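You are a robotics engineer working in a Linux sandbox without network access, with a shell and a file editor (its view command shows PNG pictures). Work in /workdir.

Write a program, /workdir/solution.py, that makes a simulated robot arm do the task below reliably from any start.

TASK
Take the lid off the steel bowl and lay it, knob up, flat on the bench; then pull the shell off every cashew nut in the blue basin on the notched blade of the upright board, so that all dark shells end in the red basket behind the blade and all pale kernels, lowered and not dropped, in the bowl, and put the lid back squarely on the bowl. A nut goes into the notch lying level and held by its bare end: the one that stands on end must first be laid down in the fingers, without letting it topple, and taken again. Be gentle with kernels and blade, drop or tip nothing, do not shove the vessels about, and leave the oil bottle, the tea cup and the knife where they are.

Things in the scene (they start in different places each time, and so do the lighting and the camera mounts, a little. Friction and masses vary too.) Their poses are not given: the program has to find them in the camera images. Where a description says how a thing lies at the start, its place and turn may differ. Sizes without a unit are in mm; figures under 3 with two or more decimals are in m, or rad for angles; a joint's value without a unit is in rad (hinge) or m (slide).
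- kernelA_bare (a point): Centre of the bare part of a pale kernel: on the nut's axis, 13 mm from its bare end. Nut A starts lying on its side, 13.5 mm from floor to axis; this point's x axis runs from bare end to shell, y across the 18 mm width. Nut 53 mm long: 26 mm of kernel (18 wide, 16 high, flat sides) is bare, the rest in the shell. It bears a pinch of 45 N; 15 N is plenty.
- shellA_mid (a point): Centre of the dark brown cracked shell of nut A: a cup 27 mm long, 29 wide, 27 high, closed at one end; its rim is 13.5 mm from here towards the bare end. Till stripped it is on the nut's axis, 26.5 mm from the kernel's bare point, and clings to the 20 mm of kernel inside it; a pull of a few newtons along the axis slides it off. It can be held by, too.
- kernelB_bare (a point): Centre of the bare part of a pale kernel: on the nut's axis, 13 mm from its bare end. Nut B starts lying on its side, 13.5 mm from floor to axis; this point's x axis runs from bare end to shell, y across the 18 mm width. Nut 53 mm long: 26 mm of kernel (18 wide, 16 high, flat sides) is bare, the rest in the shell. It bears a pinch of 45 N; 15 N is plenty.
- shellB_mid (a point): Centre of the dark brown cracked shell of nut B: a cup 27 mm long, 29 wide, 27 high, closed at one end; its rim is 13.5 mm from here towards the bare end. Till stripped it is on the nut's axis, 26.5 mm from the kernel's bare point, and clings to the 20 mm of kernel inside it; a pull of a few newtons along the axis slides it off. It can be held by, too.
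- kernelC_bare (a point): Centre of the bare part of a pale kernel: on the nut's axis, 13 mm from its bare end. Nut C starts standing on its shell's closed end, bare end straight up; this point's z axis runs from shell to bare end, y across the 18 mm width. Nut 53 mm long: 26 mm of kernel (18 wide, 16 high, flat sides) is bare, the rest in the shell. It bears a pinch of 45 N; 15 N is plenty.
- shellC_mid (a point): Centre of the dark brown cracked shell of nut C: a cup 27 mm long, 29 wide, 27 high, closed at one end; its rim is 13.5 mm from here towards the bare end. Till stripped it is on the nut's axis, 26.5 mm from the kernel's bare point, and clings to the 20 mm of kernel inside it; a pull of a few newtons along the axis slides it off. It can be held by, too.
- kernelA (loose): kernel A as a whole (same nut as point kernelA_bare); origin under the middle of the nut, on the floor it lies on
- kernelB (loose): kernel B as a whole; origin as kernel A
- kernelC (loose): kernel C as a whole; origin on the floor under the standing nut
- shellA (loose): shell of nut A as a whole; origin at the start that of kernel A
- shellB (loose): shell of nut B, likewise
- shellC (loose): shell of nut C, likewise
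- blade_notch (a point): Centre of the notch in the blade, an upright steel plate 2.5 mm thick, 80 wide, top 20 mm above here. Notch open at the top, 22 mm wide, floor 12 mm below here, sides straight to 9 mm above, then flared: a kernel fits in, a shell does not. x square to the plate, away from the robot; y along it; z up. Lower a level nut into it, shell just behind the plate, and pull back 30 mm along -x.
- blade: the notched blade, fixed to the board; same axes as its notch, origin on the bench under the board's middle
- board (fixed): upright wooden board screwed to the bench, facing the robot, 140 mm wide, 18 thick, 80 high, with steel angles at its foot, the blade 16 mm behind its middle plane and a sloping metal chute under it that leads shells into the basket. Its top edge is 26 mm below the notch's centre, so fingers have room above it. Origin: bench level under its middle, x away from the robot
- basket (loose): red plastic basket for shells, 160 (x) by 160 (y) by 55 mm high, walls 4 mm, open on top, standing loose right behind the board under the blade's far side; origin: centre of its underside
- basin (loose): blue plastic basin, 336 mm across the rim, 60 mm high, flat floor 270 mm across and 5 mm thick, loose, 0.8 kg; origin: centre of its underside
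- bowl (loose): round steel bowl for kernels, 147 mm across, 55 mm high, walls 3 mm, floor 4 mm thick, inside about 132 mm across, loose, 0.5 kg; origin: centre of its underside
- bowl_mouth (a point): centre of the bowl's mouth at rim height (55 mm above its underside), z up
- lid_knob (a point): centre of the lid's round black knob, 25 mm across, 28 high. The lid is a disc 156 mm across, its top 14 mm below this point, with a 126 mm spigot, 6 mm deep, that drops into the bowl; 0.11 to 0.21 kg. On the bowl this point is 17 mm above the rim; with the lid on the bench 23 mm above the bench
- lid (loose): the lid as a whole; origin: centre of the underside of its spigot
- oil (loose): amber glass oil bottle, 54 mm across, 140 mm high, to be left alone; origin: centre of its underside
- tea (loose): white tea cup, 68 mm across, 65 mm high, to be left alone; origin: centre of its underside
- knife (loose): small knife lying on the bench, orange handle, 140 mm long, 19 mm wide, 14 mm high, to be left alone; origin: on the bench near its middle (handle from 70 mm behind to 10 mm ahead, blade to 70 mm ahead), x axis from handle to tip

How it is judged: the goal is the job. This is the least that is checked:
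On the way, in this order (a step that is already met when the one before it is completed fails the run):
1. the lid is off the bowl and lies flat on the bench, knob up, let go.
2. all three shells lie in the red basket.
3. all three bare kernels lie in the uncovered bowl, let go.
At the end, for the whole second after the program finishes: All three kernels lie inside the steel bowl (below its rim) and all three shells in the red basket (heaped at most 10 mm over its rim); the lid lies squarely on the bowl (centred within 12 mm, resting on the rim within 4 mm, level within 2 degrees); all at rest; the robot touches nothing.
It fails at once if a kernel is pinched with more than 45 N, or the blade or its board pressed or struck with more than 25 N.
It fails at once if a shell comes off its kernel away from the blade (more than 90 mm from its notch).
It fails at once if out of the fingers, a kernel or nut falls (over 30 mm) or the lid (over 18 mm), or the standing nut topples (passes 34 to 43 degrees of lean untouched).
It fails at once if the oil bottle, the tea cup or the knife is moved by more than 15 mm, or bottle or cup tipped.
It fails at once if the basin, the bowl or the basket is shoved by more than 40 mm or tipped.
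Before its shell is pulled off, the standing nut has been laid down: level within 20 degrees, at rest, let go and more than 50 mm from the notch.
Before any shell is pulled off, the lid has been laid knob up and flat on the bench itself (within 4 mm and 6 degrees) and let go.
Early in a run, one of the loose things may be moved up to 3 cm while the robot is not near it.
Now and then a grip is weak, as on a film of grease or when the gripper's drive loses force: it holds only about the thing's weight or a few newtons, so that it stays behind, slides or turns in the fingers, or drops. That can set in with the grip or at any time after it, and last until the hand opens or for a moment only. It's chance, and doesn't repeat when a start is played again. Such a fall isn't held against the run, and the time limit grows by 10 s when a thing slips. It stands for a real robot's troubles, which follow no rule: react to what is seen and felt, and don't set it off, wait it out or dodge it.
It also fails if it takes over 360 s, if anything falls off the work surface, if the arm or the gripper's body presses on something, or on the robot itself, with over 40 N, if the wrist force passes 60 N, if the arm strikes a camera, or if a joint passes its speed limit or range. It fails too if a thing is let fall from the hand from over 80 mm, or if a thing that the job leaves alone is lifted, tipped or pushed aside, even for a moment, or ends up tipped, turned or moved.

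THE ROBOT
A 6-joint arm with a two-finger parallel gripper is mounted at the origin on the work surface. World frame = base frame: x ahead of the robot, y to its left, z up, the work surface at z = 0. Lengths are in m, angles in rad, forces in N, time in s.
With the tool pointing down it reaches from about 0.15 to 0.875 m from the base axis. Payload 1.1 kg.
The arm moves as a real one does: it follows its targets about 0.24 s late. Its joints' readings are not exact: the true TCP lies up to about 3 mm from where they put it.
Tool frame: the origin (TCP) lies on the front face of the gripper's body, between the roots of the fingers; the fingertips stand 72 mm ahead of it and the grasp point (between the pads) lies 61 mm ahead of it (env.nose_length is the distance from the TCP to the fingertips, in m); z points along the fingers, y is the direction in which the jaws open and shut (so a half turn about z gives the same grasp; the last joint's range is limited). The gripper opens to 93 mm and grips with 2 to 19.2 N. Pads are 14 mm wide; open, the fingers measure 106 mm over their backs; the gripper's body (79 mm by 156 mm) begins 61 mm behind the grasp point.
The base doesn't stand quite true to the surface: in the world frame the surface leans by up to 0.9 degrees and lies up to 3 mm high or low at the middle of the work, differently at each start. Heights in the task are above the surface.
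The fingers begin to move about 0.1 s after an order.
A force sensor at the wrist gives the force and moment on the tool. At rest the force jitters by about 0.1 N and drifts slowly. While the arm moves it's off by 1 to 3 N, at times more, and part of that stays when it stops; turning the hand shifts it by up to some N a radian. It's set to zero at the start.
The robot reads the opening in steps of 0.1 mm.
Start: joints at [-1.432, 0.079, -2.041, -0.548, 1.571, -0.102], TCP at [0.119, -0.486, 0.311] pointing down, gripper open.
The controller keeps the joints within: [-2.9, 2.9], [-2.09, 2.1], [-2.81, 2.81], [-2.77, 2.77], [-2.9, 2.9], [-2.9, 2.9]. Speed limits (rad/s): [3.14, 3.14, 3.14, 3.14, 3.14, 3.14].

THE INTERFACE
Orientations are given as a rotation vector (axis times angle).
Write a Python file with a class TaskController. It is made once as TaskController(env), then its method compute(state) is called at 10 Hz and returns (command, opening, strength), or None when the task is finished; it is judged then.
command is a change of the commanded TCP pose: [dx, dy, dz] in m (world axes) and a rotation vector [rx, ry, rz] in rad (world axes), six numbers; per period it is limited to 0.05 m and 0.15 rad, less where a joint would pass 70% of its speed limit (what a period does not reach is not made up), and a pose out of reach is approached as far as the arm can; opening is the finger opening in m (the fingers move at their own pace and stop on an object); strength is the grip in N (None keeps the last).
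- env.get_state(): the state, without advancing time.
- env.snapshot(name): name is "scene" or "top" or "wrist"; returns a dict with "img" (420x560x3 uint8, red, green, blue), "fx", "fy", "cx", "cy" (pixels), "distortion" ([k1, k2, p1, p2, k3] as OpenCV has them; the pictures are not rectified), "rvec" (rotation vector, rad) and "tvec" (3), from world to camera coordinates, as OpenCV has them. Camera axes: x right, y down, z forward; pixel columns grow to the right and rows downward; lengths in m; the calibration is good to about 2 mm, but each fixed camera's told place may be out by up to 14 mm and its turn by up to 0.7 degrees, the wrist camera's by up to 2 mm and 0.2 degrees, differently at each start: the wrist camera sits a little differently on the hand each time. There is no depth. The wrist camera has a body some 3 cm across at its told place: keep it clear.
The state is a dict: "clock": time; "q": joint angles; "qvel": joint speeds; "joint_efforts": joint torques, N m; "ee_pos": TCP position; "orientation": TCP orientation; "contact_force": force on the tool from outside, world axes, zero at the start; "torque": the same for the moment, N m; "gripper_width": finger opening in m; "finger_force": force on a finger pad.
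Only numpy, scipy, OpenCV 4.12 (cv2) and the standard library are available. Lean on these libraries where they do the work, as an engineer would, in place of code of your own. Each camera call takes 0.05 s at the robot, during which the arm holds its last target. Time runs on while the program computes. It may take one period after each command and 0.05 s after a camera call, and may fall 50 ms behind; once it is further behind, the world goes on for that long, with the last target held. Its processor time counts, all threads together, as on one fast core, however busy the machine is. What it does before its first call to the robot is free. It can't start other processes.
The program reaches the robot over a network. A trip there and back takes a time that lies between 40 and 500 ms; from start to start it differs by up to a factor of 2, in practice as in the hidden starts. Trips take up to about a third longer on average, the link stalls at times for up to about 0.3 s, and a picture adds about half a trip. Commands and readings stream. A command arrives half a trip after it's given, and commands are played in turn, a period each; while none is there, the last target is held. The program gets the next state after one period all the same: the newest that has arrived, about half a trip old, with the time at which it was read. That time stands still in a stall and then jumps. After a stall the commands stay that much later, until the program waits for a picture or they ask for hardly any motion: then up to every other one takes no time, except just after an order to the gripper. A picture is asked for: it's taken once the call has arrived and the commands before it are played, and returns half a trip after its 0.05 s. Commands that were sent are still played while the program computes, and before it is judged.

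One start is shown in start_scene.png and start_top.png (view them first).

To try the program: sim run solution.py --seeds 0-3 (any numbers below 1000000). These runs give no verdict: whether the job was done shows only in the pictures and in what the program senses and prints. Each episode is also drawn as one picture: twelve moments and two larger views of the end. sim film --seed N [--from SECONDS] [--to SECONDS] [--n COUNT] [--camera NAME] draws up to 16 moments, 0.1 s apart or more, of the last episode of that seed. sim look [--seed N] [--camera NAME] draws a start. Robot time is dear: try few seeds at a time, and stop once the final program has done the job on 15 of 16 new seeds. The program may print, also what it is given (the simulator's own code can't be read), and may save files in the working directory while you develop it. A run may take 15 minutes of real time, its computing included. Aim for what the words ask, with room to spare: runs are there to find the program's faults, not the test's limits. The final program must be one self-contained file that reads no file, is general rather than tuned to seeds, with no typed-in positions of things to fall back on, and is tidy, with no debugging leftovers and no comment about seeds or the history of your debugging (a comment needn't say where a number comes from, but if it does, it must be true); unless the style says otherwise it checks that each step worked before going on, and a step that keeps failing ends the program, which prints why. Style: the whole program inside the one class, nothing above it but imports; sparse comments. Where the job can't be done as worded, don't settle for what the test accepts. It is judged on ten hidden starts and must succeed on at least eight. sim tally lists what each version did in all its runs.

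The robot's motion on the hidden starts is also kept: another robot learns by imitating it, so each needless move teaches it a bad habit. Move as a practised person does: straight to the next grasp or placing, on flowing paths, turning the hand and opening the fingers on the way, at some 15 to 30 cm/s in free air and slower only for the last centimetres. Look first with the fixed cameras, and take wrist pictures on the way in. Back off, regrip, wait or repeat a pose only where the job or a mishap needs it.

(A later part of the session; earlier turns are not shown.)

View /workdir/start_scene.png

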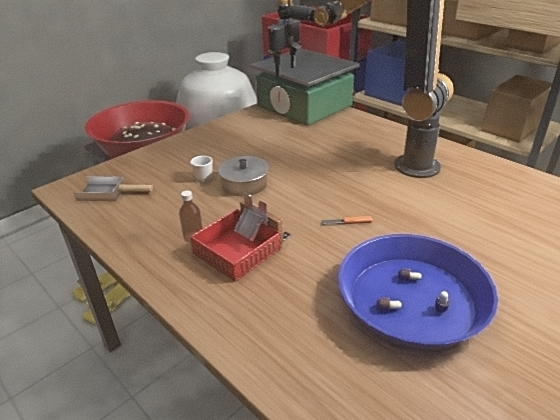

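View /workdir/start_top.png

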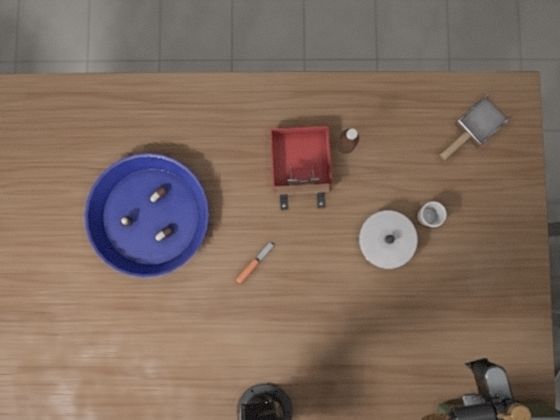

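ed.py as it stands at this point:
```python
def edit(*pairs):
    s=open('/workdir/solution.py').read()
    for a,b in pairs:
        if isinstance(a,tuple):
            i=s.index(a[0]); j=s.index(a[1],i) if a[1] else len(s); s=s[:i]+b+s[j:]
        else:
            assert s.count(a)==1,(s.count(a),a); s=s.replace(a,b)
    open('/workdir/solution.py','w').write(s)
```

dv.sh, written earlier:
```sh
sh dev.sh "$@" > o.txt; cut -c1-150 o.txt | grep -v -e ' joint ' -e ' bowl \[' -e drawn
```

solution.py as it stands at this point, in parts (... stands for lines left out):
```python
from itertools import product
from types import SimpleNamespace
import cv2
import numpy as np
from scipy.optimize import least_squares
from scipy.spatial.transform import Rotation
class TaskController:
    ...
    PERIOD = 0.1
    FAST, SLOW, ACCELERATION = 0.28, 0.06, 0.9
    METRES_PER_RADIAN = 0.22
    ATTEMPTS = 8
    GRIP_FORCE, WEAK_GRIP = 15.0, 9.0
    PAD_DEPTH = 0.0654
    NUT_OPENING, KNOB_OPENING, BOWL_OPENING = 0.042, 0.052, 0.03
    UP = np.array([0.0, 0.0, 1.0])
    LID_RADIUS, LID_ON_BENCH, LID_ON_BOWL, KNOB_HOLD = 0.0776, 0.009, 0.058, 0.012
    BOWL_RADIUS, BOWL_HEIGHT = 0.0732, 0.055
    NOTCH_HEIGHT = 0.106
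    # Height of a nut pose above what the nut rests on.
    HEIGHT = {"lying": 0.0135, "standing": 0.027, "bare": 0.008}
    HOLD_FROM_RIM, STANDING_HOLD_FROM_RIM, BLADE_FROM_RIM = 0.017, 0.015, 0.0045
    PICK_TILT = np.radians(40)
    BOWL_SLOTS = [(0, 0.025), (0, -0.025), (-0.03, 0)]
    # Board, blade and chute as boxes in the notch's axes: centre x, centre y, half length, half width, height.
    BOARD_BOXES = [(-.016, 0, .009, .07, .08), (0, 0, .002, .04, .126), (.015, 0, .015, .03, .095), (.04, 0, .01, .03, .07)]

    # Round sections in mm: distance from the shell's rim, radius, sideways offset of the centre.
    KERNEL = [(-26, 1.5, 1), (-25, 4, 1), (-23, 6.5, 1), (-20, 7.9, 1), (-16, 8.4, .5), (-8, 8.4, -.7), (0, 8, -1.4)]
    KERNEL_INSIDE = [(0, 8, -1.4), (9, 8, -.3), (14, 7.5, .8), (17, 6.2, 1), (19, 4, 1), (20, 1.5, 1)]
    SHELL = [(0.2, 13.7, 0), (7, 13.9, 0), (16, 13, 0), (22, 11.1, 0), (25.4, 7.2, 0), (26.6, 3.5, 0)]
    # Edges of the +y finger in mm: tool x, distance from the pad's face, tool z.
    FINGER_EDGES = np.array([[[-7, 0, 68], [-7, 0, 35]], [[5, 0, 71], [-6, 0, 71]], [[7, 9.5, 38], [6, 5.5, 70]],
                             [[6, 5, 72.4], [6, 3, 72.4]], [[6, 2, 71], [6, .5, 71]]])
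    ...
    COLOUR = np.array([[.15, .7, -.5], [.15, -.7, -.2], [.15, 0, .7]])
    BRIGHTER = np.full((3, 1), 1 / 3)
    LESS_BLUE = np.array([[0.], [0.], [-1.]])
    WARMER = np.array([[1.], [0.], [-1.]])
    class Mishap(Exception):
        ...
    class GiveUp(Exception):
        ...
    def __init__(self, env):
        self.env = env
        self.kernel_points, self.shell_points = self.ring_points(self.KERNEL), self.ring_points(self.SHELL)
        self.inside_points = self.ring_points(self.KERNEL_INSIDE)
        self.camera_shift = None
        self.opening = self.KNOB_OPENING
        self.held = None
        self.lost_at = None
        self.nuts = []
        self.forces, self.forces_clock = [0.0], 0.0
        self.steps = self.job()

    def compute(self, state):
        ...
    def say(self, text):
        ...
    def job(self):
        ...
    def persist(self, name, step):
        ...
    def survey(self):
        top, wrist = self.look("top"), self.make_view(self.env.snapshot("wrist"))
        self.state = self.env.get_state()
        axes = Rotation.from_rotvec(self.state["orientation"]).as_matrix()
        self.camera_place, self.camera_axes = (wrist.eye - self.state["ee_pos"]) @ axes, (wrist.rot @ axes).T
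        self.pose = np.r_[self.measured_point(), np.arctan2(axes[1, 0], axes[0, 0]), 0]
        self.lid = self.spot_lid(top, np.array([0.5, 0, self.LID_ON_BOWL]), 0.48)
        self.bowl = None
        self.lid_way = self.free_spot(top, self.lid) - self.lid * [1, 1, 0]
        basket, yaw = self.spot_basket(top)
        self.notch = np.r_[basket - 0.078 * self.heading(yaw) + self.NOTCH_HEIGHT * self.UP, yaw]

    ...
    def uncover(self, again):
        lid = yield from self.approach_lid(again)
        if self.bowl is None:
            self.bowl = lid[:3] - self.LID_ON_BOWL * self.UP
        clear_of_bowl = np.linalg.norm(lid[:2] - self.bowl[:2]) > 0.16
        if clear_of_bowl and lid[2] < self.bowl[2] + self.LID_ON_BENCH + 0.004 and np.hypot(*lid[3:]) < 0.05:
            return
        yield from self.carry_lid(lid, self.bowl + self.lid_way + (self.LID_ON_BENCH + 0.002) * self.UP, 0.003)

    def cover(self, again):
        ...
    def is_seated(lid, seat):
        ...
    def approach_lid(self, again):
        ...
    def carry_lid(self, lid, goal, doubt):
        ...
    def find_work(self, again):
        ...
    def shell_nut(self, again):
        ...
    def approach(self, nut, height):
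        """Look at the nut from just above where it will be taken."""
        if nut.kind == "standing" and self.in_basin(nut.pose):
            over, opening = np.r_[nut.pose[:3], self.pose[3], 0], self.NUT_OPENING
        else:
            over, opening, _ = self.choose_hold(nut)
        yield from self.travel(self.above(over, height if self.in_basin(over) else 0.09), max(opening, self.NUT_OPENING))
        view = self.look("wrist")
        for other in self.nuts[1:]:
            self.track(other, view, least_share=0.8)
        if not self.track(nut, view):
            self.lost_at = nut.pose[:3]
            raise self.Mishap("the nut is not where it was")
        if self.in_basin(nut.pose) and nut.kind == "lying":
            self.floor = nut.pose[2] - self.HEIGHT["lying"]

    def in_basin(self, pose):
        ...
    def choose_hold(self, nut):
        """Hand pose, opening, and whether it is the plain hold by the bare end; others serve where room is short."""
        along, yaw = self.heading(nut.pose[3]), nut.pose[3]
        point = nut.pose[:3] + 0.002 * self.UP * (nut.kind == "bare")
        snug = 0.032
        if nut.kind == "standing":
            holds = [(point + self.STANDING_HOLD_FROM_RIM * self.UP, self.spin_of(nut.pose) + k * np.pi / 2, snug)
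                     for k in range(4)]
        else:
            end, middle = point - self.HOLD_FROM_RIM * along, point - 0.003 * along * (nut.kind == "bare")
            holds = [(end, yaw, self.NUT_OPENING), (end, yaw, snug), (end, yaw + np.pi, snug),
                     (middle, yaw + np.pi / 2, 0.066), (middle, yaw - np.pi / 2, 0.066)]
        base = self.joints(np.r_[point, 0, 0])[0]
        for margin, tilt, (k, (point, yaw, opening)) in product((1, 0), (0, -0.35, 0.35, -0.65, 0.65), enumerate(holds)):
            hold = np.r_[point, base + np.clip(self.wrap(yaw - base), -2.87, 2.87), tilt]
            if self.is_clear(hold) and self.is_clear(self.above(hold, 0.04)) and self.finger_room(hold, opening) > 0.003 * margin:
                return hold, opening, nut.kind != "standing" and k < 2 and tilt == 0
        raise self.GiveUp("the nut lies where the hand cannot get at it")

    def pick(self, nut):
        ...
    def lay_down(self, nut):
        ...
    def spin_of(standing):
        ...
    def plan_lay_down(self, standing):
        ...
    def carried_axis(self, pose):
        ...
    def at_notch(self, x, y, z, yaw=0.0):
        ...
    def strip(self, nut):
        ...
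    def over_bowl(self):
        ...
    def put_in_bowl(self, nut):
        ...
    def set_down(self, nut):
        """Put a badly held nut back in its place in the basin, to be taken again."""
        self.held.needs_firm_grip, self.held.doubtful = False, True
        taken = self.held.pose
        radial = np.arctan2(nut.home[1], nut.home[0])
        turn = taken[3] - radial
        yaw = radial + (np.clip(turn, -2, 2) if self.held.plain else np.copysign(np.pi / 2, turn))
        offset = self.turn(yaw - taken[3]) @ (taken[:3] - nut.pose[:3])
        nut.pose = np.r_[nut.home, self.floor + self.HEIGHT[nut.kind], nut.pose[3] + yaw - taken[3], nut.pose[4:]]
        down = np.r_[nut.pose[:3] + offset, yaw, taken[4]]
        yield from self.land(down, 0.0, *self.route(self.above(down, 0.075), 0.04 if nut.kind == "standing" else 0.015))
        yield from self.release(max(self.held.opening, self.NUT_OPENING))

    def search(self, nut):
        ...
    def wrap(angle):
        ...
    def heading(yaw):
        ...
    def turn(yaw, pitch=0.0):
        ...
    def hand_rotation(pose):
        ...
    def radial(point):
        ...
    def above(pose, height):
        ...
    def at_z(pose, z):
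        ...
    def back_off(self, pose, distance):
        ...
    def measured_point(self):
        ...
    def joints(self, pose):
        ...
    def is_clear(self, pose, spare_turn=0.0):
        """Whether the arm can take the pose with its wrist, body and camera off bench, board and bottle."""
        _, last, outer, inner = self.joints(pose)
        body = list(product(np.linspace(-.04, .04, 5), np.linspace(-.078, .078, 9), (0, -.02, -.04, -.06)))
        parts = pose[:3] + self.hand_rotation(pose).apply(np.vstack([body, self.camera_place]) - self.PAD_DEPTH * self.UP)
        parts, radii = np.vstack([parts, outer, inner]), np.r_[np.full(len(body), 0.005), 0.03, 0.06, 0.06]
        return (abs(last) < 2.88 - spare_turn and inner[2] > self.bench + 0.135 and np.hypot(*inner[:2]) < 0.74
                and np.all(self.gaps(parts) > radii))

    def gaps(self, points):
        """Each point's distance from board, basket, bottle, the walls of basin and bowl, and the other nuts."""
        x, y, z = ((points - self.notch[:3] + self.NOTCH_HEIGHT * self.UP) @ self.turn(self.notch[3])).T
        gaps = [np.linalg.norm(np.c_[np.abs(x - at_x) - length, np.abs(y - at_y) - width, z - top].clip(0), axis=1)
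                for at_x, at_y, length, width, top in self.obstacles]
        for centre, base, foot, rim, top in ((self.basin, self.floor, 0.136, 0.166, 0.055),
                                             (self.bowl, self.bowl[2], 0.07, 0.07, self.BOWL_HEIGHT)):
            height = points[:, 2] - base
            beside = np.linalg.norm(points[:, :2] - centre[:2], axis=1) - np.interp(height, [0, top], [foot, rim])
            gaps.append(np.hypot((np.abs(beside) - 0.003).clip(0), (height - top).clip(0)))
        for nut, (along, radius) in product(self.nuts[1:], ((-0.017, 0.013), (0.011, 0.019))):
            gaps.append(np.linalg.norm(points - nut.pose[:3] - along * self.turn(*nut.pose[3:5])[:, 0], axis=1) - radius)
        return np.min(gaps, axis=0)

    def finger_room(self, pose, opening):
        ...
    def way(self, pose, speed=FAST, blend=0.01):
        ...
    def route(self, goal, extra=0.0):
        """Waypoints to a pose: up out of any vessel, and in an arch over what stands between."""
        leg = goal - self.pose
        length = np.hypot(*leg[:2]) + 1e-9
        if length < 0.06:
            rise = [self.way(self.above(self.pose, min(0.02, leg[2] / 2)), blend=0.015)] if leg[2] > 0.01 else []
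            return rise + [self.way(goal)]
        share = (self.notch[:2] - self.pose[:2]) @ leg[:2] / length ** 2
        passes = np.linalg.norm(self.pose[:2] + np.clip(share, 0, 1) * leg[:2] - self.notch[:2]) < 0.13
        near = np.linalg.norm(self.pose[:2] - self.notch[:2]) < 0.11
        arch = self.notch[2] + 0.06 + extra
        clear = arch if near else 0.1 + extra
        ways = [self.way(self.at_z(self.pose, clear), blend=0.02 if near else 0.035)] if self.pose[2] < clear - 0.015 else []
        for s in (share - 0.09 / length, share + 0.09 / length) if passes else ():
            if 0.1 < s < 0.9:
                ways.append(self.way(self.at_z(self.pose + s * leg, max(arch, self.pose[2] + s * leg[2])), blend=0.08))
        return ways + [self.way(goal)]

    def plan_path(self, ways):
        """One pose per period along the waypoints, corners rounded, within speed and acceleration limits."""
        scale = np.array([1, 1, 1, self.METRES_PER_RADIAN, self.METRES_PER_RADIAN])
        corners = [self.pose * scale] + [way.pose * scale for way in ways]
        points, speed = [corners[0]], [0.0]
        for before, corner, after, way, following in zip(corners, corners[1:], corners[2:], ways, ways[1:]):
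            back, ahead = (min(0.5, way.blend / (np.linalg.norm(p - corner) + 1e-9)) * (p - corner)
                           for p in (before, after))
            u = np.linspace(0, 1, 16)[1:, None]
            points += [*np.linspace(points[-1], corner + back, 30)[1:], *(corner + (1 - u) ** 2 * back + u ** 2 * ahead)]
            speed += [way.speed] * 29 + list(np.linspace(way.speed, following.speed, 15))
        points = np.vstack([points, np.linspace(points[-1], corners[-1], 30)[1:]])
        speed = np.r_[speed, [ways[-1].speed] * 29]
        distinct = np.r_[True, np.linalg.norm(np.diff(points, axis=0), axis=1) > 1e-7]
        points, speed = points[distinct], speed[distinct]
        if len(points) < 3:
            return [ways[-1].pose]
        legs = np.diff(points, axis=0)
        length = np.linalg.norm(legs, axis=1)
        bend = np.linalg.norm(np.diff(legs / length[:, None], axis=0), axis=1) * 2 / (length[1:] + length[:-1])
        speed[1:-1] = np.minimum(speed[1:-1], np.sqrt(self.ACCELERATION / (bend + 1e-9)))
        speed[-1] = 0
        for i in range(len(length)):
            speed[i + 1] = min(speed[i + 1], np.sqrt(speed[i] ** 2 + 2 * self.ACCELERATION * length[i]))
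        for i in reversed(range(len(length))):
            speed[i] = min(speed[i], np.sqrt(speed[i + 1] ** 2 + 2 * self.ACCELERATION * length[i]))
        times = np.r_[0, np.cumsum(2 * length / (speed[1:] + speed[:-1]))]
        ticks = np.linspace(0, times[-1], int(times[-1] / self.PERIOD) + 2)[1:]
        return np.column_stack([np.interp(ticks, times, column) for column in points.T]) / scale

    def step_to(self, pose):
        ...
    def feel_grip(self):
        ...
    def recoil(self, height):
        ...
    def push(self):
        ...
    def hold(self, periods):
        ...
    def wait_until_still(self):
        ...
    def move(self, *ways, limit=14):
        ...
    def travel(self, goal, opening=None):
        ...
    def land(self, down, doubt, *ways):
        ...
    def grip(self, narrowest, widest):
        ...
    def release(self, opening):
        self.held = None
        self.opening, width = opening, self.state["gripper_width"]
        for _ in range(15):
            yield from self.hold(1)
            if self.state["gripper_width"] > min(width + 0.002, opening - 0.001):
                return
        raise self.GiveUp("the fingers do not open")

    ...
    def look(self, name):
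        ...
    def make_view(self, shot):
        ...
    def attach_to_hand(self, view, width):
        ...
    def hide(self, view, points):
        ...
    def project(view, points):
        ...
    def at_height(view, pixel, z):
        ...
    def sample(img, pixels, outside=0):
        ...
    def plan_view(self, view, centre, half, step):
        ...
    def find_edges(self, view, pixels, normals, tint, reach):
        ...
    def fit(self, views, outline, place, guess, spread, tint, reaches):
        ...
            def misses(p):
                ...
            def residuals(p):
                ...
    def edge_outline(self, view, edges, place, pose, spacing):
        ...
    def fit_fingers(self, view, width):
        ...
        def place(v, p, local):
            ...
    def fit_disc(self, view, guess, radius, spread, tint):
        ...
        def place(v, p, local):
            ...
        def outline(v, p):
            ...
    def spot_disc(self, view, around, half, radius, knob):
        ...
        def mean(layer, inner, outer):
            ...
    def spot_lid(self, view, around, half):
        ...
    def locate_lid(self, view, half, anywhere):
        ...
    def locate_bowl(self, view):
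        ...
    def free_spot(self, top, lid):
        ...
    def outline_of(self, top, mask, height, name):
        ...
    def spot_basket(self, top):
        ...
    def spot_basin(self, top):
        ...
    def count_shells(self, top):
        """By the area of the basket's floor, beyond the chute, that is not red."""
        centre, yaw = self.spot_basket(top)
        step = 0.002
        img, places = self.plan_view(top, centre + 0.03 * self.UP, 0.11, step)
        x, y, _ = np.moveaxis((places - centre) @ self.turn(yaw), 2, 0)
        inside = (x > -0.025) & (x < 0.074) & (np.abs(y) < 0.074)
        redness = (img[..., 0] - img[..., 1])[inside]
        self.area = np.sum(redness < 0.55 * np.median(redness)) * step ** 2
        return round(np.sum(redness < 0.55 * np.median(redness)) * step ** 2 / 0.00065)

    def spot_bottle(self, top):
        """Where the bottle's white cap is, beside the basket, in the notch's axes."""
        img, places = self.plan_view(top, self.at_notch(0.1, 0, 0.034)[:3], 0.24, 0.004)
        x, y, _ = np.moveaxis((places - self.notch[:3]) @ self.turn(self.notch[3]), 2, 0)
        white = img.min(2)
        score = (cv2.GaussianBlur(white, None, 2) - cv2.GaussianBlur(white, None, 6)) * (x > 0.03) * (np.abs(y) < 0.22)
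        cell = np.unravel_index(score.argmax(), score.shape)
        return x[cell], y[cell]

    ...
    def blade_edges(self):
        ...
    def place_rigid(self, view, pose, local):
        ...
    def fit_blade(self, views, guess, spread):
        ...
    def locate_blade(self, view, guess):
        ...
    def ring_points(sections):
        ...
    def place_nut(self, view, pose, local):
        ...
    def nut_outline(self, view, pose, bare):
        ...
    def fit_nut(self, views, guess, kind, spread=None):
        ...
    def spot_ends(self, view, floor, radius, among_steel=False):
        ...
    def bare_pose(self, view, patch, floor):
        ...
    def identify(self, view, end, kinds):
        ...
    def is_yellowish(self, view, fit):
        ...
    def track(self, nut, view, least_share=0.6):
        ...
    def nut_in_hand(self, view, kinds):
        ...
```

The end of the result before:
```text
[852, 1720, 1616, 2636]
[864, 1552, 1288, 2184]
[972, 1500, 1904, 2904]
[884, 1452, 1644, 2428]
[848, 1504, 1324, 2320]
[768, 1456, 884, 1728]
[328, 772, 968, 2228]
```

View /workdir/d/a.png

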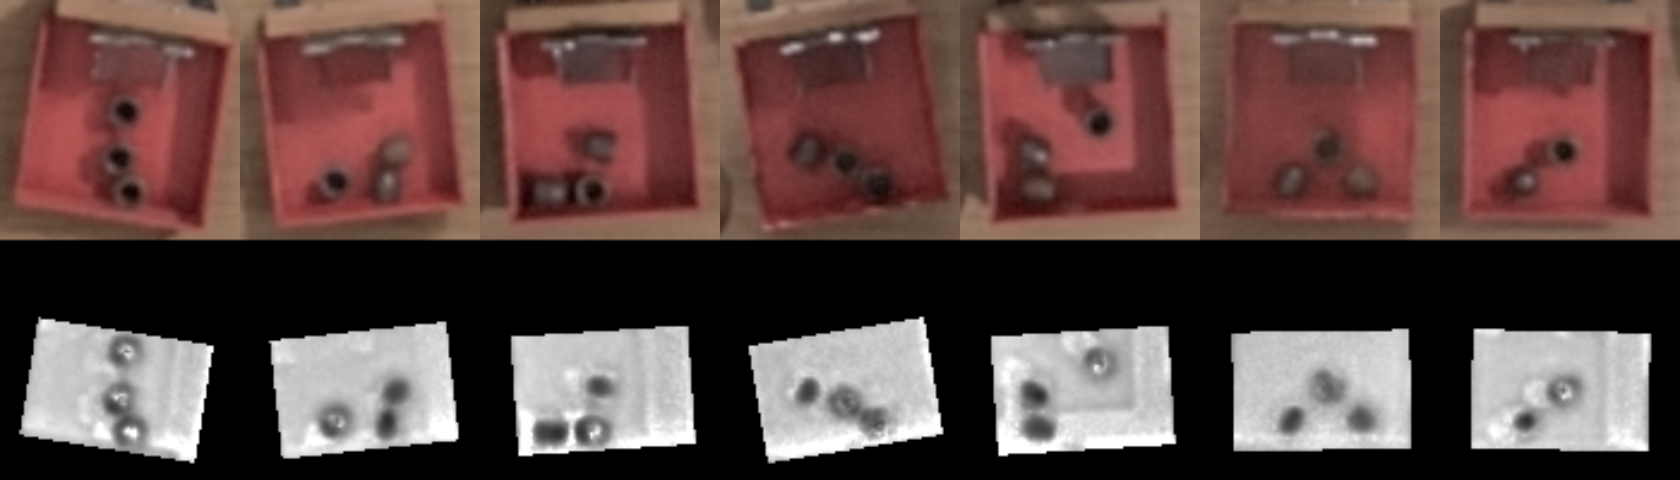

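```bash
cd /workdir; python3 - <<'E'
from ed import edit
edit(("centre + 0.03 * self.UP, 0.11","centre + 0.05 * self.UP, 0.11"),
(("        redness = (img","    def spot_bottle"),'''        redness = np.log((img[..., 0] + 5) / (img[..., 1] + 5))[inside]
        return round(np.sum(redness < 0.75 * np.median(redness)) * step ** 2 / 0.00046)

'''),
("(0, 0, .002, .04, .126), (.015,","(0, 0, .002, .04, .126),\n                   (.015,"),
('''        yield from self.travel(self.above(over, height if self.in_basin(over) else 0.09), max(opening, self.NUT_OPENING))
''','''        post = self.above(over, height if self.in_basin(over) else 0.09)
        yield from self.travel(post, max(opening, self.NUT_OPENING))
'''),
(("        for margin, tilt, (k, (point","        raise self.GiveUp(\"the nut lies where"),'''        for room, tilt, k in product((0.003, 0), (0, -0.35, 0.35, -0.65, 0.65), range(len(holds))):
            point, yaw, opening = holds[k]
            hold = np.r_[point, base + np.clip(self.wrap(yaw - base), -2.87, 2.87), tilt]
            if self.is_clear(hold) and self.is_clear(self.above(hold, 0.04)) and self.finger_room(hold, opening) > room:
                return hold, opening, nut.kind != "standing" and k < 2 and tilt == 0
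'''),
('''        yield from self.land(down, 0.0, *self.route(self.above(down, 0.075), 0.04 if nut.kind == "standing" else 0.015))
''','''        hanging = 0.04 if nut.kind == "standing" else 0.015
        yield from self.land(down, 0.0, *self.route(self.above(down, 0.075), hanging))
'''),
("camera off bench, board and bottle.","camera clear of everything."),
('''        parts = pose[:3] + self.hand_rotation(pose).apply(np.vstack([body, self.camera_place]) - self.PAD_DEPTH * self.UP)
''','''        parts = self.back_off(pose, self.PAD_DEPTH)[:3] + self.hand_rotation(pose).apply([*body, self.camera_place])
'''),
('''            gaps.append(np.linalg.norm(points - nut.pose[:3] - along * self.turn(*nut.pose[3:5])[:, 0], axis=1) - radius)
''','''            centre = nut.pose[:3] + along * self.turn(*nut.pose[3:5])[:, 0]
            gaps.append(np.linalg.norm(points - centre, axis=1) - radius)
'''),
('''        ways = [self.way(self.at_z(self.pose, clear), blend=0.02 if near else 0.035)] if self.pose[2] < clear - 0.015 else []
''','''        ways = []
        if self.pose[2] < clear - 0.015:
            ways.append(self.way(self.at_z(self.pose, clear), blend=0.02 if near else 0.035))
'''),
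('''            points += [*np.linspace(points[-1], corner + back, 30)[1:], *(corner + (1 - u) ** 2 * back + u ** 2 * ahead)]
''','''            curve = corner + (1 - u) ** 2 * back + u ** 2 * ahead
            points += [*np.linspace(points[-1], corner + back, 30)[1:], *curve]
'''),
("        self.bowl = None\n        self.lid_way","        self.lid_way"),("        self.held = None\n        self.lost_at = None\n","        self.bowl = self.held = self.lost_at = None\n"),
)
E
awk 'length>120{print FILENAME":"FNR": "$0}' solution.py; sed -n '/    def push/,$p' solution.py; sh dv.sh 11 "(3,pull(.018))"
```

```text
solution.py:802:                        for z, lean, slack in ((.009, 0, .003), (.06, 0, .003), (.06, 0, .05), (.035, .35, .1), (.05, .5, .1))]
solution.py:928:                 pixels=pixels[order[i]] + sides[i] * share, sides=normals, limits=(normals * pixels[order[:-1]]).sum(1)))
    def push(self):
        """The upward force on the tool, over its recent level."""
        return self.forces[-1] - np.median(self.forces)

    def hold(self, periods):
        for _ in range(periods):
            yield from self.step_to(self.pose)

    def wait_until_still(self):
        for _ in range(12):
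            yield from self.hold(1)
            if np.linalg.norm(self.measured_point() - self.pose[:3]) < 0.003:
                break

    def move(self, *ways, limit=14):
        for pose in self.plan_path(ways):
            yield from self.step_to(pose)
            if self.push() > limit and self.pose[2] < self.measured_point()[2]:
                yield from self.recoil(0.004)
                raise self.Mishap("the hand met something")

    def travel(self, goal, opening=None):
        for pose in self.plan_path(self.route(goal)):
            if opening and pose[2] > min(0.075, goal[2] - 0.02):
                self.opening = opening
            yield from self.step_to(pose)

    def land(self, down, doubt, *ways):
        """Follow the ways and lower the held thing to down, feeling for the touch within doubt of it."""
        speed = 0.005
        for pose in self.plan_path([*ways, self.way(self.above(down, doubt + 0.012), 0.2),
                                    self.way(self.above(down, doubt), 0.04)]):
            if self.held.doubtful and pose[2] < down[2] + 0.025 and np.linalg.norm(pose[:2] - down[:2]) < 0.003:
                speed = 0.015
                break
            yield from self.step_to(pose)
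        if not (doubt or self.held.doubtful):
            yield from self.hold(2)
        while self.pose[2] > down[2] - doubt + 1e-4:
            touch = self.measured_point()[2]
            if self.push() > 3.5 and touch < self.pose[2] + 0.012:
                yield from self.step_to(self.at_z(down, max(self.pose[2], touch)))
                break
            yield from self.step_to(self.at_z(down, max(self.pose[2] - speed * self.PERIOD, down[2] - doubt)))

    def grip(self, narrowest, widest):
        yield from self.hold(2)
        opening, self.opening, width = self.opening, 0.0, self.opening
        for _ in range(20):
            yield from self.hold(1)
            last, width = width, self.state["gripper_width"]
            if width < 0.011 or self.state["finger_force"] > 0.1 and abs(last - width) < 0.0004:
                break
        if not narrowest < width < widest or self.state["finger_force"] < self.WEAK_GRIP:
            yield from self.release(opening)
            raise self.Mishap("the fingers got no proper hold")
        # Commands are relative, so take the chance of a standstill to drop what error has gathered.
        self.pose = np.r_[self.measured_point()[:2], self.pose[2:]]
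        self.held = SimpleNamespace(pose=self.pose, last_at=self.pose[:3], opening=opening, width=width,
                                    plain=True, doubtful=False, needs_firm_grip=False)

    def release(self, opening):
        self.held = None
        self.opening, width = opening, self.state["gripper_width"]
        for _ in range(15):
            yield from self.hold(1)
            if self.state["gripper_width"] > min(width + 0.002, opening - 0.001):
                return
        raise self.GiveUp("the fingers do not open")

    # ---- pictures

    def look(self, name):
        view = self.make_view(self.env.snapshot(name))
        if name == "wrist":
            self.attach_to_hand(view, self.env.get_state()["gripper_width"])
        return view

    def make_view(self, shot):
        K = np.array([[shot["fx"], 0, shot["cx"]], [0, shot["fy"], shot["cy"]], [0, 0, 1]])
        rot = Rotation.from_rotvec(shot["rvec"]).as_matrix()
        img = cv2.undistort(shot["img"], K, np.asarray(shot["distortion"])).astype(np.float32)
        img *= np.clip(110 / (np.median(img[::8, ::8]) + 1), 1, 2.5)
        hidden = np.ones(img.shape[:2], np.uint8)
        hidden[6:-6, 6:-6] = 0
        return SimpleNamespace(img=img, rot=rot, KR=K @ rot, eye=-rot.T @ shot["tvec"], hidden=hidden)

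    def attach_to_hand(self, view, width):
        """Add the hand's pose to a wrist view, correct the camera's place by the fingers, and mask them."""
        view.axes = view.rot.T @ self.camera_axes.T
        view.tcp = view.eye - view.axes @ self.camera_place
        if self.camera_shift is None:
            fingers = self.fit_fingers(view, width)
            self.camera_shift = -fingers.pose if fingers.share > 0.5 else None
        if self.camera_shift is not None:
            view.eye = view.eye + view.axes @ self.camera_shift
        for side in (1, -1):
            corners = [(x, side * (width / 2 + y), z) for z, thick, half in ((.074, .008, .009), (.01, .022, .013))
                       for x in (-half, half) for y in (-.001, thick)]
            self.hide(view, view.tcp + corners @ view.axes.T)

    def hide(self, view, points):
        cv2.fillConvexPoly(view.hidden, cv2.convexHull(self.project(view, points).astype(np.int32)), 1)

    @staticmethod
    def project(view, points):
        rays = (points - view.eye) @ view.KR.T
        return rays[..., :2] / np.maximum(rays[..., 2:], 1e-3)

    @staticmethod
    def at_height(view, pixel, z):
        ray = np.linalg.solve(view.KR, [*pixel, 1])
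        return view.eye + ray * (z - view.eye[2]) / ray[2]

    @staticmethod
    def sample(img, pixels, outside=0):
        flat = pixels.reshape(-1, pixels.shape[-2], 2).astype(np.float32)
        values = cv2.remap(img, flat, None, cv2.INTER_LINEAR, borderValue=outside)
        return values.reshape(pixels.shape[:-1] + img.shape[2:])

    def plan_view(self, view, centre, half, step):
        """The picture resampled on the level plane through centre, and each cell's place."""
        ticks = np.arange(-half, half, step)
        places = centre + np.stack(np.meshgrid(ticks, ticks, [0], indexing="ij"), -1)[:, :, 0]
        return self.sample(view.img, self.project(view, places)), places

    # ---- fitting outlines to edges

    def find_edges(self, view, pixels, normals, tint, reach):
        """The strongest edge within reach along each normal: its place on that normal, and a weight."""
        steps = np.arange(-reach - 1, reach + 1.1, 0.5)
        profile = self.sample(view.img, pixels[:, None] + steps[:, None] * normals[:, None]) @ tint
        slope, steps = profile[:, 4:] - profile[:, :-4], steps[2:-2]
        slope = slope[..., 0].clip(0) if tint.shape[1] == 1 else np.linalg.norm(slope, axis=2)
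        slope = slope * np.exp(-0.4 * (steps / reach) ** 2)
        peak = slope.max(1, keepdims=True)
        mass = ((slope - 0.6 * peak).clip(0) + 1e-9) * (np.abs(steps - steps[slope.argmax(1), None]) <= 1.5)
        return (pixels * normals).sum(1) + mass @ steps / mass.sum(1), np.minimum(peak[:, 0] / 15, 1)

    def fit(self, views, outline, place, guess, spread, tint, reaches):
        """Move a model until its outline lies on edges; gives pose, share of the outline on edges, and misfit."""
        pose = guess = np.array(guess, float)
        for reach in reaches:
            matches = []
            for view in views:
                local, normals = outline(view, pose)
                pixels = self.project(view, place(view, pose, local))
                seen = self.sample(view.hidden, pixels, 1) == 0
                if seen.mean() > 0.3:
                    edges, weights = self.find_edges(view, pixels[seen], normals[seen], tint, reach)
                    matches.append((view, local[seen], normals[seen], edges, weights))
            if not matches:
                return SimpleNamespace(pose=guess, share=0.0, misfit=2.0, seen=0.0)
            weight = np.concatenate([m[4] for m in matches])

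            def misses(p):
                return np.concatenate([(self.project(v, place(v, p, local)) * normals).sum(1) - edges
                                       for v, local, normals, edges, _ in matches])

            def residuals(p):
                miss = misses(p)
                return np.r_[0.7 * weight * miss / (1 + (miss / (0.4 * reach)) ** 2) ** 0.375, (p - guess) / spread]

            pose = least_squares(residuals, pose, x_scale=spread, max_nfev=4).x
        miss = np.where(weight > 0.5, np.abs(misses(pose)), 2)
        return SimpleNamespace(pose=pose, share=np.mean(miss < 1.2), misfit=np.mean(miss.clip(0, 1.2) ** 2),
                               seen=seen.mean())

    def edge_outline(self, view, edges, place, pose, spacing):
        """Points along straight edges, with normals to the right of each edge in the picture."""
        counts = np.maximum(5, np.linalg.norm(edges[:, 1] - edges[:, 0], axis=1) / spacing).astype(int)
        local = np.vstack([np.linspace(a, b, n + 2)[1:-1] for (a, b), n in zip(edges, counts)])
        ends = self.project(view, place(view, pose, edges.reshape(-1, 3))).reshape(-1, 2, 2)
        along = np.repeat(ends[:, 1] - ends[:, 0], counts, axis=0)
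        return local, along[:, ::-1] * [-1, 1] / np.linalg.norm(along, axis=1, keepdims=True)

    def fit_fingers(self, view, width):
        """Where the fingers are seen, less where the camera's told place puts them, in tool axes."""
        right = self.FINGER_EDGES / 1000 + [0, width / 2, 0]
        edges = np.vstack([right, right[:, ::-1] * [1, -1, 1]])

        def place(v, p, local):
            return v.tcp + (local + p) @ v.axes.T

        return self.fit([view], lambda v, p: self.edge_outline(v, edges, place, p, 0.001), place,
                        np.zeros(3), [0.0015] * 3, self.BRIGHTER, (7, 4, 2, 2))

    def fit_disc(self, view, guess, radius, spread, tint):
        angles = np.linspace(0, 2 * np.pi, 90, endpoint=False)
        ring = radius * np.c_[np.cos(angles), np.sin(angles), 0 * angles]

        def place(v, p, local):
            return p[:3] + Rotation.from_rotvec([-p[4], p[3], 0]).apply(local)

        def outline(v, p):
            pixels = self.project(v, place(v, p, ring))
            along = np.roll(pixels, 1, 0) - np.roll(pixels, -1, 0)
            return ring, along[:, ::-1] * [1, -1] / np.linalg.norm(along, axis=1, keepdims=True)

        return self.fit([view], outline, place, guess, spread, tint, (14, 7, 3, 2))

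    # ---- seeing lid and vessels

    def spot_disc(self, view, around, half, radius, knob):
        """The best grey disc near the given place and at its height, and its score; knob weighs a dark middle."""
        step = 0.003
        img, places = self.plan_view(view, around, half + 0.1, step)
        img[self.sample(view.hidden, self.project(view, places), 1) > 0] = np.median(view.img[::8, ::8], axis=(0, 1))
        value = img.max(2) + 1
        saturation = 1 - img.min(2) / value
        distance = np.hypot(*np.mgrid[-30:31, -30:31]) * step

        def mean(layer, inner, outer):
            ring = ((distance >= inner) & (distance < outer)).astype(np.float32)
            return cv2.filter2D(layer, -1, ring / ring.sum())

        score = (mean(saturation, radius + .002, radius + .01) - mean(saturation, radius - .012, radius - .003)
                 - mean(saturation, .03, .066) + knob * (1 - mean(value, 0, .012) / mean(value, .03, .066)))
        score[np.abs(places - around).max(2) > half] = -1
        best = np.unravel_index(score.argmax(), score.shape)
        return places[best], score[best]

    def spot_lid(self, view, around, half):
        place, score = self.spot_disc(view, around, half, self.LID_RADIUS, 0.4)
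        if score < 0.1:
            raise self.Mishap("the lid is not to be seen")
        return place

    def locate_lid(self, view, half, anywhere):
        """The lid's pose; if it may lie anywhere, also try it on the bench, on the bowl and leaning between."""
        rough = self.spot_lid(view, self.lid, half)
        guesses = [(np.r_[rough, 0, 0], 0.003)]
        if anywhere:
            outward = (rough - self.bowl)[:2] / (np.linalg.norm((rough - self.bowl)[:2]) + 1e-6)
            guesses = [(np.r_[self.at_height(view, self.project(view, rough), self.bowl[2] + z), lean * outward], slack)
                       for z, lean, slack in ((.009, 0, .003), (.06, 0, .003), (.06, 0, .05), (.035, .35, .1), (.05, .5, .1))]
        fits = [self.fit_disc(view, guess, self.LID_RADIUS, [.01, .01, .01, slack, slack], self.COLOUR)
                for guess, slack in guesses]
        best = fits[np.argmin([fit.misfit + 0.5 * slack for fit, (_, slack) in zip(fits, guesses)])]
        if best.share < 0.6:
            raise self.Mishap("the lid's rim is not to be made out")
        self.lid = best.pose[:3]
        return best.pose

    def locate_bowl(self, view):
        """Follow the bowl if it has been moved since its lid was found."""
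        rough, _ = self.spot_disc(view, self.bowl + self.BOWL_HEIGHT * self.UP, 0.04, self.BOWL_RADIUS, 0)
        rim = self.fit_disc(view, np.r_[rough, 0, 0], self.BOWL_RADIUS, [.01, .01, .0005, .002, .002], self.WARMER)
        if rim.share > 0.7 and np.linalg.norm(rim.pose[:2] - self.bowl[:2]) > 0.003:
            self.bowl = np.r_[rim.pose[:2], self.bowl[2]]

    def free_spot(self, top, lid):
        """A patch of bare bench for the lid, near the bowl and on the robot's side of it."""
        step = 0.004
        img, places = self.plan_view(top, lid * [1, 1, 0], 0.38, step)
        shares = (img + 5) / (img + 5).sum(2, keepdims=True)
        odd = np.linalg.norm(shares - np.median(shares, axis=(0, 1)), axis=2)
        disc = (np.hypot(*np.mgrid[-30:31, -30:31]) * step < 0.118).astype(np.float32)
        clutter = cv2.filter2D(((odd - 0.04) / 0.05).clip(0, 1).astype(np.float32), -1, disc) * step ** 2
        away, reach = np.linalg.norm(places[..., :2] - lid[:2], axis=2), np.linalg.norm(places, axis=2)
        cost = 400 * clutter + away + 0.2 * np.abs(places[..., 1] - lid[1])
        cost[(away < 0.2) | (away > 0.26) | (reach < 0.3) | (reach > np.hypot(*lid[:2]))] = np.inf
        return places[np.unravel_index(cost.argmin(), cost.shape)]

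    def outline_of(self, top, mask, height, name):
        contours, _ = cv2.findContours(mask.astype(np.uint8), cv2.RETR_EXTERNAL, cv2.CHAIN_APPROX_SIMPLE)
        hull = max(map(cv2.convexHull, contours), key=cv2.contourArea, default=None)
        if hull is None or cv2.contourArea(hull) < 1000:
            raise self.Mishap(f"the {name} is not to be seen")
        return np.float32([self.at_height(top, pixel, height)[:2] for pixel in hull[:, 0]])

    def spot_basket(self, top):
        r, g, b = np.moveaxis(top.img, 2, 0)
        centre, _, angle = cv2.minAreaRect(self.outline_of(top, (r > 1.8 * g + 5) & (b > 0.8 * g), 0.055, "basket"))
        return np.r_[centre, 0], self.wrap(4 * np.radians(angle)) / 4

    def spot_basin(self, top):
        r, g, b = np.moveaxis(top.img, 2, 0)
        return np.r_[cv2.minEnclosingCircle(self.outline_of(top, b > 1.25 * r + 8, 0.06, "basin"))[0], 0]

    def count_shells(self, top):
        """By the area of the basket's floor, beyond the chute, that is not red."""
        centre, yaw = self.spot_basket(top)
        step = 0.002
        img, places = self.plan_view(top, centre + 0.05 * self.UP, 0.11, step)
        x, y, _ = np.moveaxis((places - centre) @ self.turn(yaw), 2, 0)
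        inside = (x > -0.025) & (x < 0.074) & (np.abs(y) < 0.074)
        redness = np.log((img[..., 0] + 5) / (img[..., 1] + 5))[inside]
        return round(np.sum(redness < 0.75 * np.median(redness)) * step ** 2 / 0.00046)

    def spot_bottle(self, top):
        """Where the bottle's white cap is, beside the basket, in the notch's axes."""
        img, places = self.plan_view(top, self.at_notch(0.1, 0, 0.034)[:3], 0.24, 0.004)
        x, y, _ = np.moveaxis((places - self.notch[:3]) @ self.turn(self.notch[3]), 2, 0)
        white = img.min(2)
        score = (cv2.GaussianBlur(white, None, 2) - cv2.GaussianBlur(white, None, 6)) * (x > 0.03) * (np.abs(y) < 0.22)
        cell = np.unravel_index(score.argmax(), score.shape)
        return x[cell], y[cell]

    # ---- seeing the blade

    def blade_edges(self):
        """Rims of the blade's two top faces and of the notch floor, then its flanks, from the notch's centre."""
        t, edges = 0.00125, []
        for a, b, z in ((-.04, -.018, .02), (.018, .04, .02), (-.011, .011, -.012)):
            corners = [(t, a, z), (t, b, z), (-t, b, z), (-t, a, z)]
            edges += [(corners[i], corners[(i + 1) % 4]) for i in range(4 if z > 0 else 3) if z > 0 or i != 1]
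        return np.array(edges)

    def place_rigid(self, view, pose, local):
        return pose[:3] + local @ self.turn(pose[3]).T

    def fit_blade(self, views, guess, spread):
        edges = self.blade_edges()
        return self.fit(views, lambda v, p: self.edge_outline(v, edges, self.place_rigid, p, 0.0012),
                        self.place_rigid, guess, spread, self.LESS_BLUE, (4, 2.5, 2))

    def locate_blade(self, view, guess):
        """Search round the guess for the blade's two bright top faces, and fit the likeliest places."""
        step = 0.0007
        img, places = self.plan_view(view, guess[:3] + 0.02 * self.UP, 0.095, step)
        blue = np.log(img[..., 2].clip(np.median(view.img[::8, ::8, 2]) + 1, None))
        grid = np.dstack(np.mgrid[-22:23, -70:71]) * step
        yaws, scores = guess[3] + np.linspace(-0.12, 0.12, 7), []
        for yaw in yaws:
            x, y = np.moveaxis(np.abs(grid @ self.turn(yaw)[:2, :2]), 2, 0)
            face = (x < .0013) & (y > .018) & (y < .04)
            beside = (x < .0038) & (y > .012) & (y < .044) & ~face
            scores.append(cv2.filter2D(blue, -1, (face / face.sum() - beside / beside.sum()).astype(np.float32)))
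        score, yaw = np.max(scores, axis=0), yaws[np.argmax(scores, axis=0)]
        score[np.abs(places[..., :2] - guess[:2]).max(2) > 0.045] = -1
        fits = []
        while len(fits) < 8 and all(fit.share < 0.85 for fit in fits):
            cell = np.unravel_index(score.argmax(), score.shape)
            fits.append(self.fit_blade([view], [*places[cell][:2], guess[2], yaw[cell]], [.01, .01, .006, .1]))
            score[np.all(np.abs(places - places[cell]) < [0.004, 0.015, 1], axis=2)] = -1
        return max(fits, key=lambda fit: fit.share)

    # ---- seeing nuts

    @staticmethod
    def ring_points(sections):
        angles = np.linspace(0, 2 * np.pi, 24, endpoint=False)
        return np.array([(x, r * np.cos(a), r * np.sin(a), offset) for x, r, offset in sections for a in angles]) / 1000

    def place_nut(self, view, pose, local):
        return pose[:3] + (local[:, :3] + local[:, 3:] * [0, pose[5], pose[6]]) @ self.turn(*pose[3:5]).T

    def nut_outline(self, view, pose, bare):
        parts = []
        for points in (self.kernel_points, self.inside_points if bare else self.shell_points):
            pixels = self.project(view, self.place_nut(view, pose, points)).astype(np.float32)
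            order = cv2.convexHull(pixels, returnPoints=False)[:, 0]
            order = np.r_[order, order[0]]
            sides = np.diff(pixels[order], axis=0)
            length = np.r_[0, np.cumsum(np.linalg.norm(sides, axis=1))]
            spots = np.interp(np.linspace(0, length[-1], 48, endpoint=False), length, np.arange(len(order)))
            i, share = spots.astype(int), spots[:, None] % 1
            normals = sides[:, ::-1] * [1, -1] / (np.diff(length)[:, None] + 1e-9)
            parts.append(SimpleNamespace(
                local=points[order[i]] * (1 - share) + points[order[i + 1]] * share, normals=normals[i],
                pixels=pixels[order[i]] + sides[i] * share, sides=normals, limits=(normals * pixels[order[:-1]]).sum(1)))
        kernel, shell = parts
        shell_in_front = (view.eye - pose[:3]) @ self.turn(*pose[3:5])[:, 0] > 0
        kernel_keep = (kernel.pixels @ shell.sides.T - shell.limits).max(1) > 2
        shell_keep = (shell.pixels @ kernel.sides.T - kernel.limits).max(1) > 2
        if bare:
            kernel_keep, shell_keep = kernel.local[:, 0] < -0.002, shell.local[:, 0] > 0.002
        elif shell_in_front:
            shell_keep[:] = True
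        else:
            kernel_keep |= kernel.local[:, 0] < -0.008
        return (np.vstack([kernel.local[kernel_keep], shell.local[shell_keep]]),
                np.vstack([kernel.normals[kernel_keep], shell.normals[shell_keep]]))

    def fit_nut(self, views, guess, kind, spread=None):
        if spread is None:
            spread = [.01, .01, .004] + ([1e-4, .005, 2, 2] if kind == "standing" else [.3, .005, 1, .5])
        fit = self.fit(views, lambda v, p: self.nut_outline(v, p, kind == "bare"), self.place_nut, guess, spread,
                       self.COLOUR, (8, 4, 2.5))
        fit.kind = kind
        return fit

    def spot_ends(self, view, floor, radius, among_steel=False):
        """Pale patches within radius of floor, best first, with the rough pose each kind of nut would have."""
        step = 0.002
        img, places = self.plan_view(view, floor + self.HEIGHT["lying"] * self.UP, radius + 0.045, step)
        unusual = np.linalg.norm(img - cv2.medianBlur(img.clip(0, 255).astype(np.uint8), 37), axis=2)
        unusual = (unusual / 45).clip(0, 1) * (self.sample(view.hidden, self.project(view, places), 1) == 0)
        r, g, b = np.moveaxis(img + 10, 2, 0)
        yellow = ((g / b - np.interp(g, [210, 250], [1.02 if among_steel else 0.96, 0.96])) / 0.06).clip(0, 1)
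        pale = yellow * ((1.17 - r / g) / 0.08).clip(0, 1) * (g / 130).clip(0, 1)
        brown = ((r / g - 1.05) / 0.1).clip(0, 1) * ((2 - r / g) / 0.2).clip(0, 1) * (b / r < 1.3)
        brown *= np.interp(g / b, [1.15, 1.3], [1, 0.5])
        pale, brown = (pale * unusual).astype(np.float32), (brown * unusual).astype(np.float32)
        score = cv2.GaussianBlur(pale, None, 2.5) - cv2.GaussianBlur(pale, None, 9)
        score[np.linalg.norm(places - floor, axis=2) > radius] = 0
        brown = cv2.GaussianBlur(brown, None, 3)
        yaws = np.linspace(-np.pi, np.pi, 72, endpoint=False)
        ways = np.c_[np.cos(yaws), np.sin(yaws), 0 * yaws]
        _, patches = cv2.connectedComponents((pale > 0.4).astype(np.uint8))
        ends = []
        while score.max() > 0.2 and len(ends) < 8:
            cell = np.unravel_index(score.argmax(), score.shape)
            distance = np.linalg.norm(places - places[cell], axis=2)
            shell = self.sample(brown, (cell + ways[:, :2] * 0.027 / step)[:, ::-1])
            k, pixel = shell.argmax(), self.project(view, places[cell])
            patch = (patches == patches[cell]) & (distance < 0.045)
            ends.append(SimpleNamespace(
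                place=places[cell], score=score[cell], shell=shell[k],
                lying=np.r_[places[cell] + 0.0135 * ways[k], yaws[k], 0, 0, 0],
                standing=np.r_[self.at_height(view, pixel, floor[2] + 0.044)[:2], floor[2] + self.HEIGHT["standing"],
                               0, np.pi / 2, 0, 0],
                bare=self.bare_pose(view, places[patch], floor[2])))
            score[patch | (distance < 0.018)] = 0
            score[np.linalg.norm(places - places[cell] - 0.027 * ways[k], axis=2) < 0.016 * (shell[k] > 0.4)] = 0
        return ends

    def bare_pose(self, view, patch, floor):
        along_x, along_y, x, y = cv2.fitLine(np.float32(patch[:, :2]), cv2.DIST_L2, 0, 0.01, 0.01)[:, 0]
        middle = self.at_height(view, self.project(view, np.r_[x, y, patch[0, 2]]), floor + self.HEIGHT["bare"])
        yaw = self.wrap(2 * np.arctan2(along_y, along_x)) / 2
        return np.r_[middle + 0.003 * self.heading(yaw), yaw, 0, 0, 0]

    def identify(self, view, end, kinds):
        """The best fit to a pale patch among the given kinds; the first kind wins a close call."""
        fits = [self.fit_nut([view], getattr(end, kind), kind) for kind in kinds]
        if "lying" in kinds and max(fit.share for fit in fits) < 0.8:
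            for yaw in end.lying[3] + np.array([-0.3, 0.3]):
                fits.append(self.fit_nut([view], np.r_[end.place + 0.0135 * self.heading(yaw), yaw, 0, 0, 0], "lying"))
        for fit in fits:
            if not self.in_basin(fit.pose) and not self.is_yellowish(view, fit):
                fit.share, fit.misfit = 0.0, 2.0
        return min(fits, key=lambda fit: fit.misfit + 0.1 * (fit.kind != kinds[0]))

    def is_yellowish(self, view, fit):
        """Tells a kernel from the knife, the blade and glare."""
        inner = self.place_nut(view, fit.pose, self.ring_points([(x, 5, 0) for x in (-20, -16, -12)]))
        r, g, b = self.sample(view.img, self.project(view, inner)).mean(0)
        return g - b > (1.4 if fit.kind == "bare" else 0.9) * (r - g) + 3

    def track(self, nut, view, least_share=0.6):
        """Find the nut again near where it was, and refine its pose with the earlier views that still agree."""
        support = self.floor if self.in_basin(nut.pose) else nut.pose[2] - self.HEIGHT[nut.kind]
        end = self.place_nut(view, nut.pose, np.array([[-0.015, 0, 0, 0]]))[0]
        seen_at = self.at_height(view, self.project(view, end), support + self.HEIGHT["lying"])
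        if view.eye[2] < end[2] + 0.02 or np.linalg.norm(seen_at - view.eye) > 0.4:
            return False
        kinds = {"lying": ["lying", "standing"], "standing": ["standing", "lying"], "bare": ["bare"]}[nut.kind]
        ends = self.spot_ends(view, np.r_[seen_at[:2], support], 0.055, among_steel=not self.in_basin(nut.pose))
        fits = [self.identify(view, end, kinds) for end in ends[:2]]
        fits += [self.fit_nut([view], nut.pose, nut.kind)] if nut.views else []
        best = min(fits, key=lambda fit: fit.misfit + 3 * np.linalg.norm(fit.pose[:2] - nut.pose[:2]), default=None)
        if best is None or best.share < least_share:
            return False
        sight = (best.pose[:3] - view.eye) / np.linalg.norm(best.pose[:3] - view.eye)
        unmoved = best.kind == nut.kind and np.linalg.norm(np.cross(best.pose[:3] - nut.pose[:3], sight)) < 0.005
        nut.views = [*nut.views, view] if unmoved else [view]
        nut.pose, nut.kind = best.pose, best.kind
        if len(nut.views) > 1:
            together = self.fit_nut(nut.views, best.pose, best.kind)
            nut.pose = together.pose if together.share > 0.65 else best.pose
        return True

    def nut_in_hand(self, view, kinds):
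        """Fit the nut or bare kernel between the fingers, and say whether it still lies as it was taken."""
        yaw = np.arctan2(view.axes[1, 0], view.axes[0, 0])
        pads = view.tcp + view.axes[:, 2] * self.PAD_DEPTH
        fits = []
        for pitch, slide in product((0, 0.35, 0.7, -0.35), (0, 0.005, 0.01)):
            guess = np.r_[pads + self.turn(yaw, pitch)[:, 0] * (self.HOLD_FROM_RIM + slide), yaw, pitch, 0, 0]
            fits += [self.fit_nut([view], guess, kind, [.004, .004, .003, .1, .1, 1, 1]) for kind in kinds]
            fit = min(fits, key=lambda fit: fit.misfit)
            if fit.share > 0.65:
                break
        x, _, z = (fit.pose[:3] - pads) @ view.axes - [self.HOLD_FROM_RIM, 0, 0]
        across_sight = 0.89 * x + 0.45 * z
        fit.skew = fit.pose[3] - yaw
        fit.in_place = (fit.share > 0.5 and -0.0023 < across_sight < 0.0035 and abs(z) < 0.005
                        and abs(fit.pose[4]) < 0.2 and abs(fit.skew) < 0.2)
        return fit
seed 11: ran (39.07 s, 0.52 s of it while the program computed)
  peaks (forces smoothed over 0.04 s; joint_speed as a share of its limit): {'wrist_N': 4.48, 'joint_speed': 0.31}
  printed:
       7.8 s  taking the lid off: ok
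      10.2 s  finding the blade and the nuts: ok
      22.6 s  shelling a nut: ok
      34.0 s  INJECT [ 0.5759 -0.0287  0.1061  0.0819  0.    ]
      35.0 s  shelling a nut: it slipped out of the fingers
      37.3 s  giving up: the nut lies where the hand cannot get at it
    d/r_1799226470841.pkl
1 run
```

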